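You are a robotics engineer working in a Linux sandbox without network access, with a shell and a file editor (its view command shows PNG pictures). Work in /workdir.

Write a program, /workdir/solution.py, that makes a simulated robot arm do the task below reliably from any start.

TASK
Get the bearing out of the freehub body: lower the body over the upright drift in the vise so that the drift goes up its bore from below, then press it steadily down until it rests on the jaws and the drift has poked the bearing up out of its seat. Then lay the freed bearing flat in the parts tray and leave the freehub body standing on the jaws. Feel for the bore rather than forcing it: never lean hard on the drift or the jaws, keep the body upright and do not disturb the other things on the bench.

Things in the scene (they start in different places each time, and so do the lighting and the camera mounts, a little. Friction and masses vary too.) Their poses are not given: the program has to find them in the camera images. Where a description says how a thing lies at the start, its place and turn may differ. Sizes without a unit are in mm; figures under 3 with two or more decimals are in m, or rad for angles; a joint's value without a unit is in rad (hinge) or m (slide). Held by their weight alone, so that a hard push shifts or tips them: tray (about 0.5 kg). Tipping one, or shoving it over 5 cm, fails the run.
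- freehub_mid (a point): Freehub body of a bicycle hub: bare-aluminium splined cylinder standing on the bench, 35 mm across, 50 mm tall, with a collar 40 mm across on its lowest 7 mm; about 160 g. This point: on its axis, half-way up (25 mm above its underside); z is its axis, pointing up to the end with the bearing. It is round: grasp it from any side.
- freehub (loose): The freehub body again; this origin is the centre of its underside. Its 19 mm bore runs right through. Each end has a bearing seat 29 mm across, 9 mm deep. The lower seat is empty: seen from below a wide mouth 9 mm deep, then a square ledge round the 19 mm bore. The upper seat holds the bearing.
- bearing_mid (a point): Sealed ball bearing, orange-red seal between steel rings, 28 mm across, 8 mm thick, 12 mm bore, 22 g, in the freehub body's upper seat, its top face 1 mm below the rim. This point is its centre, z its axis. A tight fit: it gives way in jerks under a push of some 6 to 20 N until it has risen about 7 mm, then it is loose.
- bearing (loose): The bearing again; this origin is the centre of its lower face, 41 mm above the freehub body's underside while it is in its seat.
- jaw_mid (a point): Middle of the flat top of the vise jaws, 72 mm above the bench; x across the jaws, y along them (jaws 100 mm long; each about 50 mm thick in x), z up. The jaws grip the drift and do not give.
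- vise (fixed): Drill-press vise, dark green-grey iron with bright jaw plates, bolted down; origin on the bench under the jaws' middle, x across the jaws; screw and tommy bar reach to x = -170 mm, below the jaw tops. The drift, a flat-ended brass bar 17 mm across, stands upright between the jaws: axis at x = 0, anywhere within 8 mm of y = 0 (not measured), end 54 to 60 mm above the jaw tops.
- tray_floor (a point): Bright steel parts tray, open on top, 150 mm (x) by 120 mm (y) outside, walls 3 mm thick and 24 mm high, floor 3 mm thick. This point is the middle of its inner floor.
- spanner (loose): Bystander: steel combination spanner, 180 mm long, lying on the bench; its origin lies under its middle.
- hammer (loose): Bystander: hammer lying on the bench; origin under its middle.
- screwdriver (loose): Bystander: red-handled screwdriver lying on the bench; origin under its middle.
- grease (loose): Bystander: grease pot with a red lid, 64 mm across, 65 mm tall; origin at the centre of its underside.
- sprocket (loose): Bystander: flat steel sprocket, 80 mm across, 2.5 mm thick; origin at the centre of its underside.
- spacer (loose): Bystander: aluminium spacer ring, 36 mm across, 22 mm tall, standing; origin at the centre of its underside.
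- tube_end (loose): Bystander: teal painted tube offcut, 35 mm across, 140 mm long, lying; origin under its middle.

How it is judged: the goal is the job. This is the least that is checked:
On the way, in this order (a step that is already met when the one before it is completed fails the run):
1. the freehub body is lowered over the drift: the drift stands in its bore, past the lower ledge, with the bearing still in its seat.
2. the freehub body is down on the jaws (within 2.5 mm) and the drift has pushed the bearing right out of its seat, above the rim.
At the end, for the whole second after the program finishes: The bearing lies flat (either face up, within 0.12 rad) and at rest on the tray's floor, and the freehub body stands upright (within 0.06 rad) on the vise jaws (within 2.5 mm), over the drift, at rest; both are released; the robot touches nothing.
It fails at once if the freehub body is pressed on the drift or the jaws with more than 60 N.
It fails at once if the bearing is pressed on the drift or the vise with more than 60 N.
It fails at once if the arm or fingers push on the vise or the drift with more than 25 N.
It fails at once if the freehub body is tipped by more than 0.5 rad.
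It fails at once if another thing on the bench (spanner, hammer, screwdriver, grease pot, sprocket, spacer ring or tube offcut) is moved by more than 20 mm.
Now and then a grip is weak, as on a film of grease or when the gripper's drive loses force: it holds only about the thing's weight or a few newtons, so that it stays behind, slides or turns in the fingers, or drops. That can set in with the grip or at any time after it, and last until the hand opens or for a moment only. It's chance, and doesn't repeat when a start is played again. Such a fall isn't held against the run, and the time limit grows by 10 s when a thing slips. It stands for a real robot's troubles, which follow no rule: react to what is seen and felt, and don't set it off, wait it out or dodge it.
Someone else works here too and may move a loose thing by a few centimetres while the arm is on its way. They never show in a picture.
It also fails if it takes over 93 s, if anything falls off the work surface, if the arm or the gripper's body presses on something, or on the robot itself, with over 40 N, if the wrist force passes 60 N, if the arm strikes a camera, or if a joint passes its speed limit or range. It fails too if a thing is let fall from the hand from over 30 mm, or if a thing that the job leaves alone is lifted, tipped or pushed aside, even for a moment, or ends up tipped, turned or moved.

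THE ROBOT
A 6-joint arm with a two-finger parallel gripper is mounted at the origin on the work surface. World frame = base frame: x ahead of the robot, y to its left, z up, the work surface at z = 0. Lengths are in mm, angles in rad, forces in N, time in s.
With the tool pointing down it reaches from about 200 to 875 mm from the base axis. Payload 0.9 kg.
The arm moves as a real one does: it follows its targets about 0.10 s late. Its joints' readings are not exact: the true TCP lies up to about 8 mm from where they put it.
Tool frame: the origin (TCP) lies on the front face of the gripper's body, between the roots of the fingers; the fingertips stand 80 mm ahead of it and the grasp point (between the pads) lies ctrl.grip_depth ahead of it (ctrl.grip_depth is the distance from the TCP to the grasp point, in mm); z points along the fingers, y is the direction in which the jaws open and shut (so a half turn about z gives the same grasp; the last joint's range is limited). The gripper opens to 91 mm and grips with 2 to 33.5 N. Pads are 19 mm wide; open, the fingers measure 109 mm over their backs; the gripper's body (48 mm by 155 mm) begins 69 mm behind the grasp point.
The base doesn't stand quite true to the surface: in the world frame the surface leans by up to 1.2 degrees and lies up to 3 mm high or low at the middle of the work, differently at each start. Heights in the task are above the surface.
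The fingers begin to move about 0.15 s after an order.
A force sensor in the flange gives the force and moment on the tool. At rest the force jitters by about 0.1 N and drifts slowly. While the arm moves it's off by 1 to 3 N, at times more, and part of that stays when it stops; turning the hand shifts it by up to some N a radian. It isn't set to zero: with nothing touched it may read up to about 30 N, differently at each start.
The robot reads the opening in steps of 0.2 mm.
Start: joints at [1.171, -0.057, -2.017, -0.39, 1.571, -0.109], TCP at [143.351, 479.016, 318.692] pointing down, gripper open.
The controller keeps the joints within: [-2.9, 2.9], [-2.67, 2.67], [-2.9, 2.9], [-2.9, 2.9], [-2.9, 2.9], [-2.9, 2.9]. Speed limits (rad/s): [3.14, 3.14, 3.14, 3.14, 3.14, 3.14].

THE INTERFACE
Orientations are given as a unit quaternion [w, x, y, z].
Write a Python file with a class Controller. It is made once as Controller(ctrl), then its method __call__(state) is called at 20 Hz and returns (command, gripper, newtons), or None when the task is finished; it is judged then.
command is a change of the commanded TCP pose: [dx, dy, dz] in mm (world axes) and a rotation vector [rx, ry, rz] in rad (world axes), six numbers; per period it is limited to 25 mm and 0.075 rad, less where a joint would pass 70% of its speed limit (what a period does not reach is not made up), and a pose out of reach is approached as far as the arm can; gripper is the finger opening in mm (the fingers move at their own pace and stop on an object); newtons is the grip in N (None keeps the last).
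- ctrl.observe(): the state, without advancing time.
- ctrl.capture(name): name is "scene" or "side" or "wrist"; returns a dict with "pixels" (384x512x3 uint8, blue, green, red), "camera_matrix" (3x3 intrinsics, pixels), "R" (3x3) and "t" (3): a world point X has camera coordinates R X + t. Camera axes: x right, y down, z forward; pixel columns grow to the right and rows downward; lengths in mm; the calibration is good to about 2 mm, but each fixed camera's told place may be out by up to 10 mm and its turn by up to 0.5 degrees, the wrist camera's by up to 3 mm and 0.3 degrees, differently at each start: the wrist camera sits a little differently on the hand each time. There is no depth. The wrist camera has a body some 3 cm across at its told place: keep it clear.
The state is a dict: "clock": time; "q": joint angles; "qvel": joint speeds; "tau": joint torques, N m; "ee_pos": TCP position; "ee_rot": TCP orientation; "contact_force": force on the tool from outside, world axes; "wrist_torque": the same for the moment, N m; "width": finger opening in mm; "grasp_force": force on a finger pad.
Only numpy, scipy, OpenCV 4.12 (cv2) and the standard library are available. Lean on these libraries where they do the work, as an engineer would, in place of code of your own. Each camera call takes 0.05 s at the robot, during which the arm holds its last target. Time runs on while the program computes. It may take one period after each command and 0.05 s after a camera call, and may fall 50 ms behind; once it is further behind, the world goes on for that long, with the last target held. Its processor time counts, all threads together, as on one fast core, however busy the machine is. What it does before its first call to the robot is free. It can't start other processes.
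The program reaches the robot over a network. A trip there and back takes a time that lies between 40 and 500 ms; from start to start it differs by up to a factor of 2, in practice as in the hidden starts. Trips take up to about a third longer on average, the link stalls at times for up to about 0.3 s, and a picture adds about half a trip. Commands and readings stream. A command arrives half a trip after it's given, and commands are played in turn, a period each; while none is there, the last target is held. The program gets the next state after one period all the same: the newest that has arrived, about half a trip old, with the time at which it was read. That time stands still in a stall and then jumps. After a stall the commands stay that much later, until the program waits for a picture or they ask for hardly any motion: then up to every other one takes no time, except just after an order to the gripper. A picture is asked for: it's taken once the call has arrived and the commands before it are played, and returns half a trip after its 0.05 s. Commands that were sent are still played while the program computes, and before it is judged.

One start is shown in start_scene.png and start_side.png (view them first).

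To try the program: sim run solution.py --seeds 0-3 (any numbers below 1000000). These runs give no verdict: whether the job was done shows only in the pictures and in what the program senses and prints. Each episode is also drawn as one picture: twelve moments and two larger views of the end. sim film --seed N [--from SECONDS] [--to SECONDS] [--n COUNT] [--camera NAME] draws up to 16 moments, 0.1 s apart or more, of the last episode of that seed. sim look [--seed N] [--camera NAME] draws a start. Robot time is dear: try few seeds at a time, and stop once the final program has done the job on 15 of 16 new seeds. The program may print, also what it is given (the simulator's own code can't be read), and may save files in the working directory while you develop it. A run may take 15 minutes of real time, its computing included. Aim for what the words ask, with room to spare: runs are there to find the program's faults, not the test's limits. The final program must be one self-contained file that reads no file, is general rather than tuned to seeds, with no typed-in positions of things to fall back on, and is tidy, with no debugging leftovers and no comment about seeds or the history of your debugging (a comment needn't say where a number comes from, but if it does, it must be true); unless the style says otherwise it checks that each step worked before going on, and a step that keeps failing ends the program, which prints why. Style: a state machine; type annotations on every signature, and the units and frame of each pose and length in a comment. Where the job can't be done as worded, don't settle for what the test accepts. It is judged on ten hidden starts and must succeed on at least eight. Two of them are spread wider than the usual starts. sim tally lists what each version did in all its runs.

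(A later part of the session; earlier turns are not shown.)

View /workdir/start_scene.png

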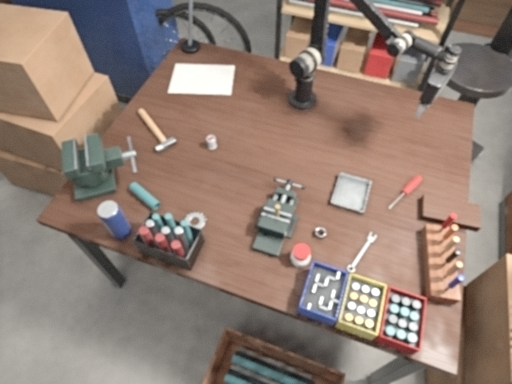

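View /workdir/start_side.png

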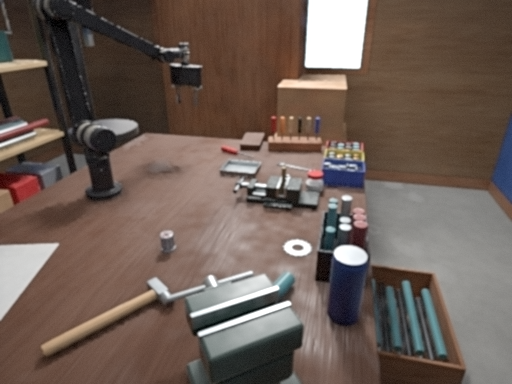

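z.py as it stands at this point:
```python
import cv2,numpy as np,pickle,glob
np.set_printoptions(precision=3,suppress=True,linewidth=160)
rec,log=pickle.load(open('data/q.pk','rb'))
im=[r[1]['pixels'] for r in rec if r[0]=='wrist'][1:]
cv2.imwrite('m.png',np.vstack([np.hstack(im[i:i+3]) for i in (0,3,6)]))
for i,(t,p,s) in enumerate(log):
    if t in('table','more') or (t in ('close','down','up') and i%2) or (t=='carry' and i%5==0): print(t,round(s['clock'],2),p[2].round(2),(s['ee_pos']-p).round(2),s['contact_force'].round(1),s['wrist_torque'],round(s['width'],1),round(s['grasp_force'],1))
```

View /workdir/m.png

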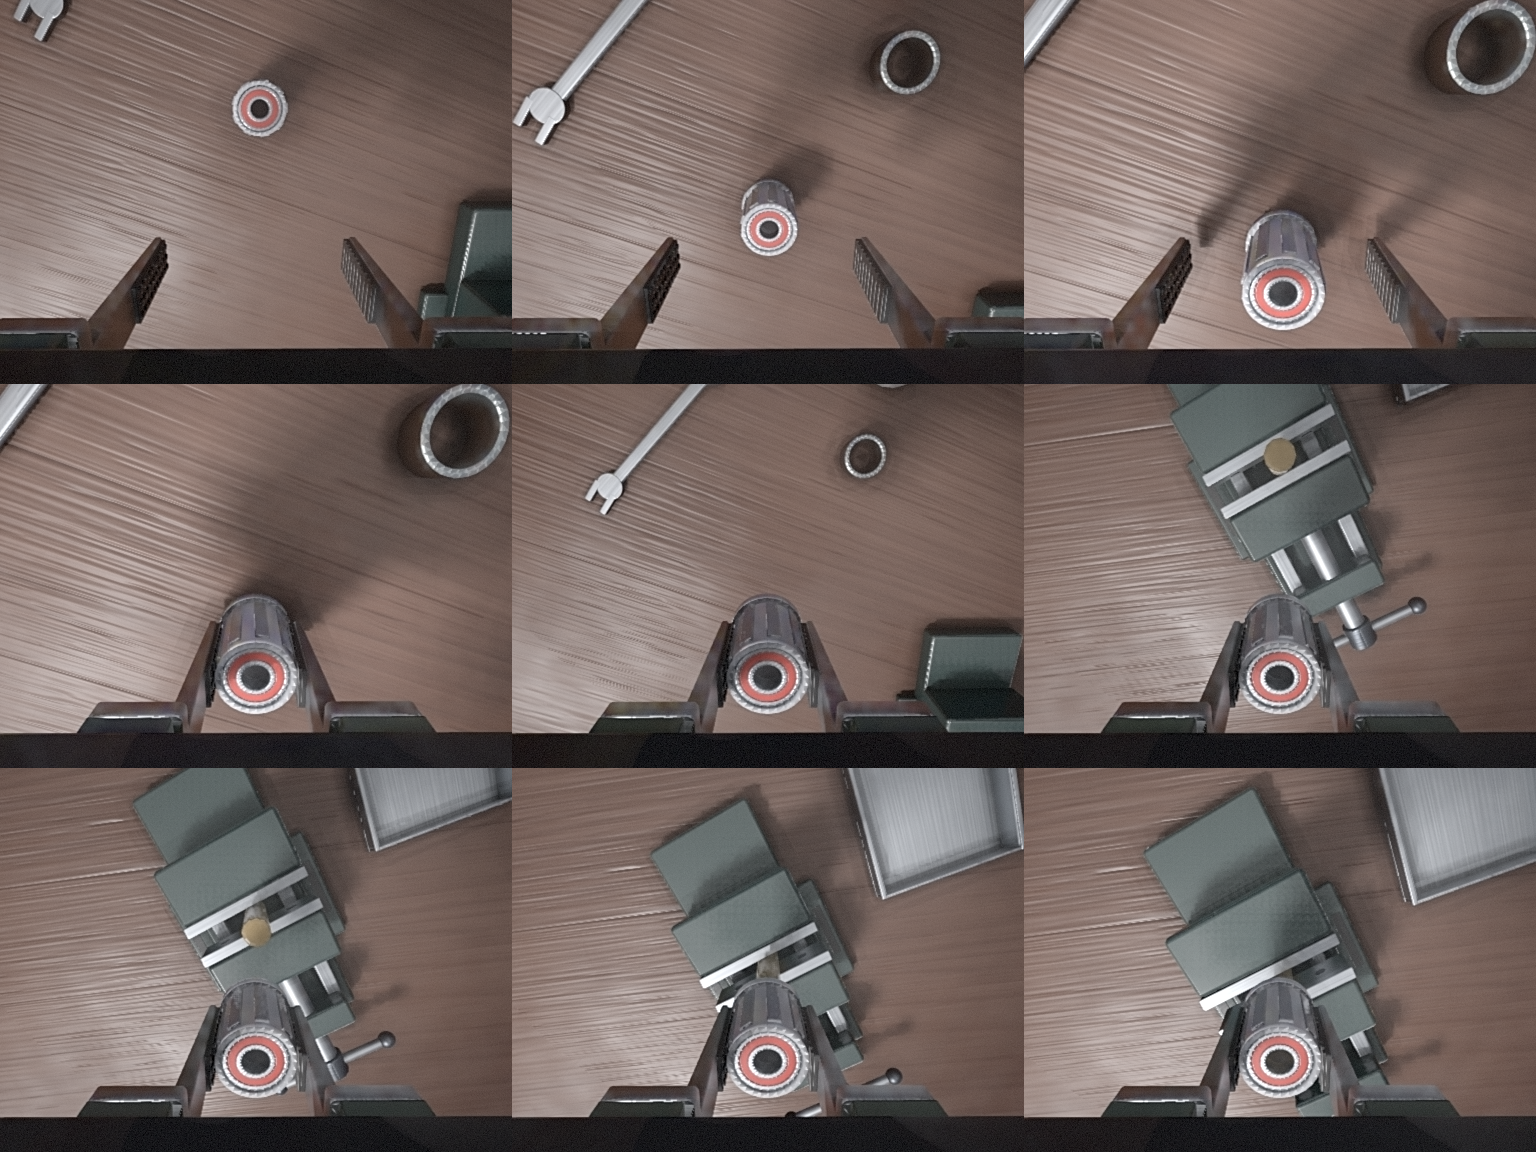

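```bash
cd /workdir; cat > z.py <<'E'
import cv2,numpy as np,pickle,glob
from scipy.spatial.transform import Rotation as Ro
np.set_printoptions(precision=3,suppress=True,linewidth=200)
rec,log=pickle.load(open('data/q.pk','rb'))
D=Ro.from_rotvec([np.pi,0,0])
for tags,a in((('close','table','lift'),.36),(('down','more','up'),-.12)):
  R=Ro.from_rotvec([0,0,a])*D;Z=Ro.from_rotvec([0,0,-a]);L=[l for l in log if l[0] in tags];s0=L[0][2]
  for i,(t,p,s) in enumerate(L):
    if i%6==0: print(t,round(s['clock'],2),p[2].round(1),Z.apply(s['ee_pos']-p-[1.1,-.22,1.52]).round(2),(Z.apply((Ro.from_quat(s['ee_rot'],scalar_first=True)*R.inv()).as_rotvec())*1e3).round(1),Z.apply(s['contact_force']-s0['contact_force']).round(1),Z.apply(s['wrist_torque']-s0['wrist_torque']).round(2),((s['q']-s0['q'])*1e3).round(1),(s['tau']-s0['tau']).round(2))
im=[r[1]['pixels'] for r in rec if r[0]=='wrist']
cv2.imwrite('m.png',np.vstack([np.hstack([cv2.resize(im[i][190:350,136:376],None,fx=4,fy=4,interpolation=2) for i in (3,5)]),np.hstack([cv2.resize(im[i][y:y+160,136:376],None,fx=4,fy=4,interpolation=2) for i,y in ((6,0),(7,90))])]))
E
python3 z.py
```

View /workdir/m.png

```text
close 6.48 95.0 [0.02 0.02 0.11] [-3.7 -4.8 -1.6] [0. 0. 0.] [0. 0. 0.] [0. 0. 0. 0. 0. 0.] [0. 0. 0. 0. 0. 0.]
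close 6.78 95.0 [-0.    0.02  0.  ] [-3.7 -4.6 -1.6] [ 0.  -0.1  0. ] [-0.    0.01  0.02] [-0.   0.2 -0.   0.  -0.  -0. ] [-0.03 -0.15  0.02  0.06  0.   -0.01]
close 7.08 95.0 [-0.05 -0.75 -0.01] [-6.7 -4.3 -1.6] [-0.1 -0.8 -0.3] [ 0.    0.07 -0.  ] [-0.5  0.2 -0.   0.1 -3.1 -0.6] [-0.08 -0.14  0.04  0.12  0.01 -0.  ]
close 7.38 95.0 [-0.04 -0.73 -0.01] [-7.  -4.3 -2.3] [-0.  -0.8 -0. ] [-0.   -0.01  0.01] [-0.5  0.2 -0.  -0.  -3.3  0.2] [-0.08 -0.17  0.06  0.18  0.01 -0.01]
close 7.68 95.0 [-0.03 -0.81 -0.02] [-6.  -4.4 -2.1] [-0.6 -0.8  0.2] [-0.    0.05 -0.  ] [-0.8  0.2 -0.   0.  -2.3 -0.3] [-0.08 -0.17  0.07  0.23  0.01 -0.01]
table 8.1 94.9 [-0.04 -0.82  0.08] [-6.  -4.4 -2.2] [-0.5 -0.7  0.2] [0.01 0.05 0.  ] [-0.8  0.2 -0.   0.  -2.3 -0.3] [-0.08 -0.17  0.07  0.22  0.01 -0.01]
table 8.4 94.3 [ 0.06 -0.78  0.66] [-6.2 -4.9 -2. ] [-0.9 -0.7  2.2] [0.01 0.17 0.  ] [-0.7  0.4  0.  -0.7 -2.5 -0.4] [ 0.28  0.89  0.    0.07  0.11 -0.01]
table 8.7 93.7 [ 0.31 -0.78  1.22] [-5.8 -6.4 -2.3] [-2.2 -0.5  5.3] [-0.03  0.34 -0.01] [-0.8  1.1  0.1 -2.7 -2.  -0.2] [ 0.38  2.6  -0.19  0.39  0.19 -0.01]
table 9.0 93.1 [ 0.52 -0.77  1.8 ] [-5.7 -7.7 -2.3] [-2.4 -0.6  7.2] [-0.01  0.43  0.  ] [-0.8  1.6  0.2 -4.5 -1.8 -0.1] [ 0.38  3.53 -0.28  0.56  0.19 -0.01]
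table 9.3 92.5 [ 0.81 -0.74  2.39] [-5.8 -9.1 -2.2] [-2.3 -0.3  8.3] [-0.01  0.49  0.  ] [-0.7  2.2  0.5 -6.1 -1.8 -0.1] [ 0.35  4.11 -0.51  0.67  0.18 -0.01]
table 9.6 91.9 [ 1.14 -0.72  2.96] [ -5.9 -10.4  -2.1] [-2.3 -0.5  9.3] [-0.02  0.56  0.01] [-0.6  2.9  0.9 -7.7 -1.8 -0.1] [ 0.34  4.63 -0.82  0.77  0.18 -0.01]
table 9.9 91.3 [ 1.48 -0.71  3.55] [ -6.1 -11.7  -2.1] [-3.2 -0.5 10.2] [-0.    0.61  0.01] [-0.6  3.6  1.3 -9.3 -1.8 -0.1] [ 0.35  5.16 -1.11  0.86  0.18 -0.  ]
table 10.2 90.7 [ 1.81 -0.7   4.13] [ -6.2 -13.   -2. ] [-2.8 -1.1 11.3] [-0.02  0.66  0.02] [ -0.5   4.3   1.8 -10.9  -1.8  -0.1] [ 0.35  5.68 -1.39  0.95  0.18 -0.  ]
table 10.5 90.1 [ 2.15 -0.68  4.71] [ -6.3 -14.4  -1.9] [-3.  -0.7 12.2] [-0.02  0.72 -0.01] [ -0.4   5.    2.2 -12.6  -1.8  -0.1] [ 0.36  6.22 -1.69  1.06  0.18 -0.01]
table 10.8 89.5 [ 2.49 -0.66  5.3 ] [ -6.4 -15.7  -1.9] [-3.2 -0.9 12.9] [-0.02  0.76 -0.01] [ -0.3   5.7   2.7 -14.2  -1.8  -0.1] [ 0.36  6.73 -1.99  1.15  0.19 -0.01]
table 11.1 89.0 [ 2.82 -0.65  5.77] [ -6.5 -17.1  -1.8] [-3.  -0.7 13.8] [ 0.01  0.84 -0.  ] [ -0.3   6.4   3.1 -15.8  -1.8  -0.1] [ 0.36  7.26 -2.26  1.25  0.18 -0.01]
table 11.4 89.0 [ 2.9  -0.65  5.77] [ -6.6 -17.4  -1.8] [-3.1 -0.8 14.1] [-0.    0.87  0.  ] [ -0.3   6.6   3.2 -16.1  -1.8  -0.1] [ 0.35  7.34 -2.29  1.24  0.18 -0.  ]
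table 11.7 89.0 [ 2.9  -0.64  5.77] [ -6.6 -17.4  -1.8] [-3.3 -1.1 13.9] [ 0.01  0.87 -0.  ] [ -0.3   6.6   3.2 -16.1  -1.8  -0.1] [ 0.35  7.33 -2.28  1.24  0.18 -0.01]
lift 12.0 96.8 [ 2.86 -0.66 -1.94] [ -6.3 -16.4  -2. ] [ 2.  -1.8  7.2] [-0.03 -0.1  -0.02] [ -0.3   6.2   3.6 -14.5  -1.6   0. ] [ 0.34  1.07 -2.43  1.9   0.16 -0.  ]
lift 12.3 130.7 [ -2.23   0.63 -21.95] [-0.9  4.3 -0.7] [ 0.9 -0.9 -2.4] [ 0.    0.03 -0.01] [  0.2 -31.6   0.3  41.2   2.   -0.7] [ 0.35 -6.26  3.27  0.15  0.08 -0.01]
lift 12.6 177.5 [ -0.98   1.49 -23.65] [ 1.1 -1.   0. ] [ 0.2 -0.  -2.4] [ 0.02  0.02 -0.  ] [   1.2 -112.8   20.7  137.7    4.5   -0.4] [ 0.12 -5.11  3.49  0.27  0.01 -0.01]
lift 12.9 221.8 [ -0.82   1.47 -20.7 ] [ 1.  -1.6  0. ] [ 2.4 -0.7 -3. ] [0.01 0.03 0.  ] [   1.2 -189.9   54.6  248.2    4.4   -0.4] [ 0.13 -4.31  3.98  0.3   0.02 -0.01]
lift 13.2 247.9 [ -0.42   1.15 -10.06] [-1.1 -3.1 -0.2] [-0.1 -0.3 -1.7] [0.01 0.01 0.01] [   1.2 -241.6   91.1  334.5    2.4   -0.2] [-0.34 -3.69  4.23  0.33  0.   -0.01]
lift 13.5 250.0 [-0.19  0.75 -0.51] [-2.9 -3.7 -0.6] [ 0.5 -0.3 -2.3] [ 0.01 -0.    0.  ] [   1.  -256.1  104.5  361.6    0.7   -0.1] [-0.86 -4.1   4.67  0.27 -0.01 -0.  ]
lift 13.8 250.0 [-0.1   0.12 -0.32] [-3.4 -3.8 -1.5] [ 1.  -0.3 -3.1] [ 0.01  0.03 -0.01] [   0.1 -256.1  104.9  362.     0.2   -0. ] [-0.84 -4.19  4.72  0.22  0.   -0.01]
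down 19.92 239.6 [ 0.02 -0.01  0.44] [-3.7 -4.7 -1.7] [0. 0. 0.] [0. 0. 0.] [0. 0. 0. 0. 0. 0.] [0. 0. 0. 0. 0. 0.]
down 20.22 237.2 [ 0.81 -0.1   2.15] [-3.9 -6.7 -1.7] [-0.8  0.4 -0.1] [-0.    0.01 -0.  ] [ 0.  3. -0. -5.  0.  0.] [-0.01  0.01 -2.18 -0.18  0.01  0.  ]
down 20.52 234.8 [ 0.29 -0.04  1.44] [-3.7 -5.2 -1.7] [-0.2  0.2  0.3] [-0.01 -0.   -0.01] [  0.    7.4  -4.6 -12.5   0.   -0. ] [-0.02 -0.02 -2.14 -0.19  0.01  0.  ]
down 20.82 232.4 [ 0.05 -0.02  1.14] [-3.7 -4.6 -1.7] [-0.1 -0.7  0.6] [-0.02 -0.   -0.02] [  0.   11.7  -8.3 -20.   -0.    0. ] [-0.03 -0.03 -2.19 -0.19  0.02  0.01]
down 21.12 230.0 [ 0.01 -0.02  1.1 ] [-3.7 -4.6 -1.7] [ 0.  -0.4  0.2] [-0.02 -0.01 -0.01] [  0.   16.  -11.5 -27.4  -0.1   0. ] [-0.04 -0.05 -2.23 -0.19  0.02 -0.01]
down 21.42 227.6 [ 0.01 -0.02  1.09] [-3.7 -4.5 -1.7] [0.1 0.4 0.9] [-0.   -0.02  0.  ] [  0.   20.5 -14.5 -34.8  -0.   -0. ] [-0.05 -0.07 -2.27 -0.18  0.03 -0.  ]
down 21.72 225.2 [ 0.01 -0.02  1.09] [-3.7 -4.5 -1.7] [-0.3  0.1  0.4] [-0.01 -0.01 -0.  ] [  0.   25.  -17.5 -42.3  -0.1   0. ] [-0.06 -0.1  -2.32 -0.19  0.03 -0.  ]
down 22.02 222.8 [ 0.   -0.02  1.08] [-3.7 -4.5 -1.7] [-0.6  0.1 -0.2] [-0.02 -0.01 -0.02] [  0.   29.5 -20.4 -49.7  -0.1  -0. ] [-0.07 -0.12 -2.34 -0.19  0.04 -0.  ]
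down 22.32 220.4 [ 0.01 -0.02  1.08] [-3.7 -4.5 -1.7] [ 0.2 -0.3  0.5] [-0.02  0.01 -0.01] [  0.   34.1 -23.3 -57.2  -0.1  -0. ] [-0.09 -0.15 -2.38 -0.19  0.05 -0.01]
down 22.62 218.0 [ 0.   -0.02  1.08] [-3.7 -4.5 -1.7] [-0.3  0.7  0.9] [-0.02 -0.01  0.  ] [  0.   38.7 -26.1 -64.7  -0.1  -0. ] [-0.09 -0.18 -2.42 -0.19  0.06 -0.01]
down 22.92 215.6 [ 0.01 -0.02  1.09] [-3.7 -4.5 -1.7] [0.3 0.8 0.7] [-0.01 -0.02  0.02] [  0.   43.4 -28.9 -72.2  -0.1   0. ] [-0.11 -0.21 -2.46 -0.19  0.07 -0.  ]
down 23.22 213.2 [ 0.2  -0.12  1.34] [-4.2 -5.2 -1.7] [ 1.5 -0.3  0.6] [-0.16 -0.15  0.01] [ -0.   48.1 -31.3 -80.1  -0.5  -0. ] [-0.09 -0.1  -2.93  0.01  0.15 -0.02]
down 23.52 210.8 [ 0.17 -0.13  1.3 ] [-4.3 -5.1 -1.7] [ 1.5 -0.5  0.6] [-0.21 -0.21 -0.  ] [ -0.   52.9 -34.1 -87.5  -0.6  -0. ] [-0.07 -0.05 -3.16  0.12  0.24 -0.  ]
down 23.82 208.4 [ 0.13 -0.15  1.26] [-4.3 -5.  -1.8] [ 1.5 -1.3  1.1] [-0.25 -0.25 -0.  ] [ -0.1  57.8 -36.9 -95.   -0.6   0. ] [-0.04 -0.03 -3.37  0.2   0.35 -0.01]
down 24.12 206.0 [ 0.12 -0.14  1.25] [-4.3 -5.  -1.8] [ 1.7 -1.5  0.2] [-0.31 -0.32 -0.01] [  -0.1   62.7  -39.6 -102.6   -0.6    0. ] [ 0.01  0.   -3.57  0.28  0.43 -0.02]
down 24.42 203.6 [ 0.12 -0.13  1.24] [-4.1 -5.  -1.8] [ 1.3 -1.1  0.7] [-0.34 -0.35  0.01] [  -0.1   67.6  -42.2 -110.1   -0.4   -0. ] [ 0.07  0.02 -3.76  0.34  0.48 -0.01]
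down 24.72 201.2 [ 0.11 -0.12  1.23] [-4.  -4.9 -1.8] [ 1.8 -0.8  1.1] [-0.38 -0.41  0.01] [  -0.1   72.6  -44.8 -117.7   -0.3    0. ] [ 0.13  0.05 -3.93  0.41  0.52 -0.01]
down 25.02 200.0 [ 0.09 -0.13  0.23] [-4.  -4.8 -1.8] [ 2.6 -2.   0.8] [-0.44 -0.43 -0.02] [  -0.1   77.2  -47.1 -124.5   -0.3   -0. ] [ 0.21  0.01 -4.09  0.47  0.57 -0.01]
down 25.32 200.0 [ 0.09 -0.12  0.13] [-4.  -4.9 -1.8] [ 2.9 -1.8  1.1] [-0.44 -0.43  0.01] [  -0.1   77.4  -47.2 -124.9   -0.3    0. ] [ 0.3   0.08 -4.19  0.52  0.59 -0.01]
down 25.62 200.0 [ 0.08 -0.12  0.12] [-3.9 -4.9 -1.8] [ 2.8 -1.7  0.9] [-0.47 -0.46  0.03] [  -0.1   77.4  -47.3 -124.9   -0.2    0. ] [ 0.38  0.09 -4.27  0.58  0.62 -0.02]
more 26.14 199.4 [ 0.06 -0.12  0.37] [-3.8 -4.8 -1.8] [ 3.  -2.8  0.6] [-0.51 -0.51 -0.  ] [  -0.2   78.1  -47.6 -125.8   -0.2    0. ] [ 0.54  0.17 -4.43  0.61  0.67 -0.02]
more 26.44 198.8 [ 0.05 -0.12  0.34] [-3.8 -4.7 -1.8] [ 3.1 -2.7  0.8] [-0.53 -0.54  0.01] [  -0.2   79.4  -48.3 -127.8   -0.1   -0. ] [ 0.65  0.19 -4.51  0.65  0.69 -0.02]
more 26.74 198.2 [ 0.05 -0.11  0.34] [-3.8 -4.7 -1.8] [ 3.3 -3.2  0.8] [-0.55 -0.55  0.  ] [  -0.2   80.7  -48.9 -129.7   -0.1   -0. ] [ 0.75  0.21 -4.57  0.68  0.7  -0.02]
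more 27.04 197.6 [ 0.05 -0.12  0.33] [-3.8 -4.7 -1.9] [ 3.1 -2.8  1.1] [-0.56 -0.57  0.01] [  -0.2   82.   -49.5 -131.6   -0.1    0. ] [ 0.87  0.22 -4.64  0.7   0.72 -0.03]
more 27.34 197.0 [ 0.04 -0.12  0.32] [-3.8 -4.7 -1.9] [ 3.4 -2.9  0.9] [-0.58 -0.58  0.01] [  -0.2   83.3  -50.2 -133.4   -0.1   -0. ] [ 0.98  0.23 -4.69  0.73  0.74 -0.02]
more 27.64 197.0 [ 0.04 -0.12  0.07] [-3.8 -4.7 -1.9] [ 3.1 -3.   0.5] [-0.58 -0.57  0.  ] [  -0.2   83.8  -50.4 -134.3   -0.1    0. ] [ 1.11  0.27 -4.74  0.74  0.75 -0.02]
more 27.94 197.0 [ 0.03 -0.12  0.06] [-3.8 -4.7 -1.9] [ 3.1 -2.8  0.8] [-0.6  -0.58 -0.  ] [  -0.2   83.8  -50.5 -134.3   -0.1    0. ] [ 1.22  0.26 -4.77  0.76  0.75 -0.02]
up 28.36 198.1 [ 0.03 -0.12 -1.02] [-3.7 -4.7 -1.9] [ 3.2 -3.   0.7] [-0.61 -0.6  -0.  ] [  -0.2   83.8  -50.5 -134.3   -0.1    0. ] [ 1.38 -0.69 -4.62  1.04  0.77 -0.03]
up 28.66 201.9 [-0.45 -0.41 -3.53] [-5.4 -1.3 -2.1] [ 6.8 -5.5 -2.6] [-1.04 -1.25  0.01] [  -0.3   80.   -48.7 -125.6   -2.1    0.1] [ 1.43 -4.14 -3.68  1.71  0.97 -0.04]
up 28.96 202.0 [-0.46 -0.41 -2.2 ] [-5.3 -1.1 -2.1] [ 7.3 -5.  -2.7] [-1.04 -1.29  0.04] [  -0.3   76.9  -47.1 -120.6   -2.     0.1] [ 1.43 -4.24 -3.61  1.72  0.96 -0.04]
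```

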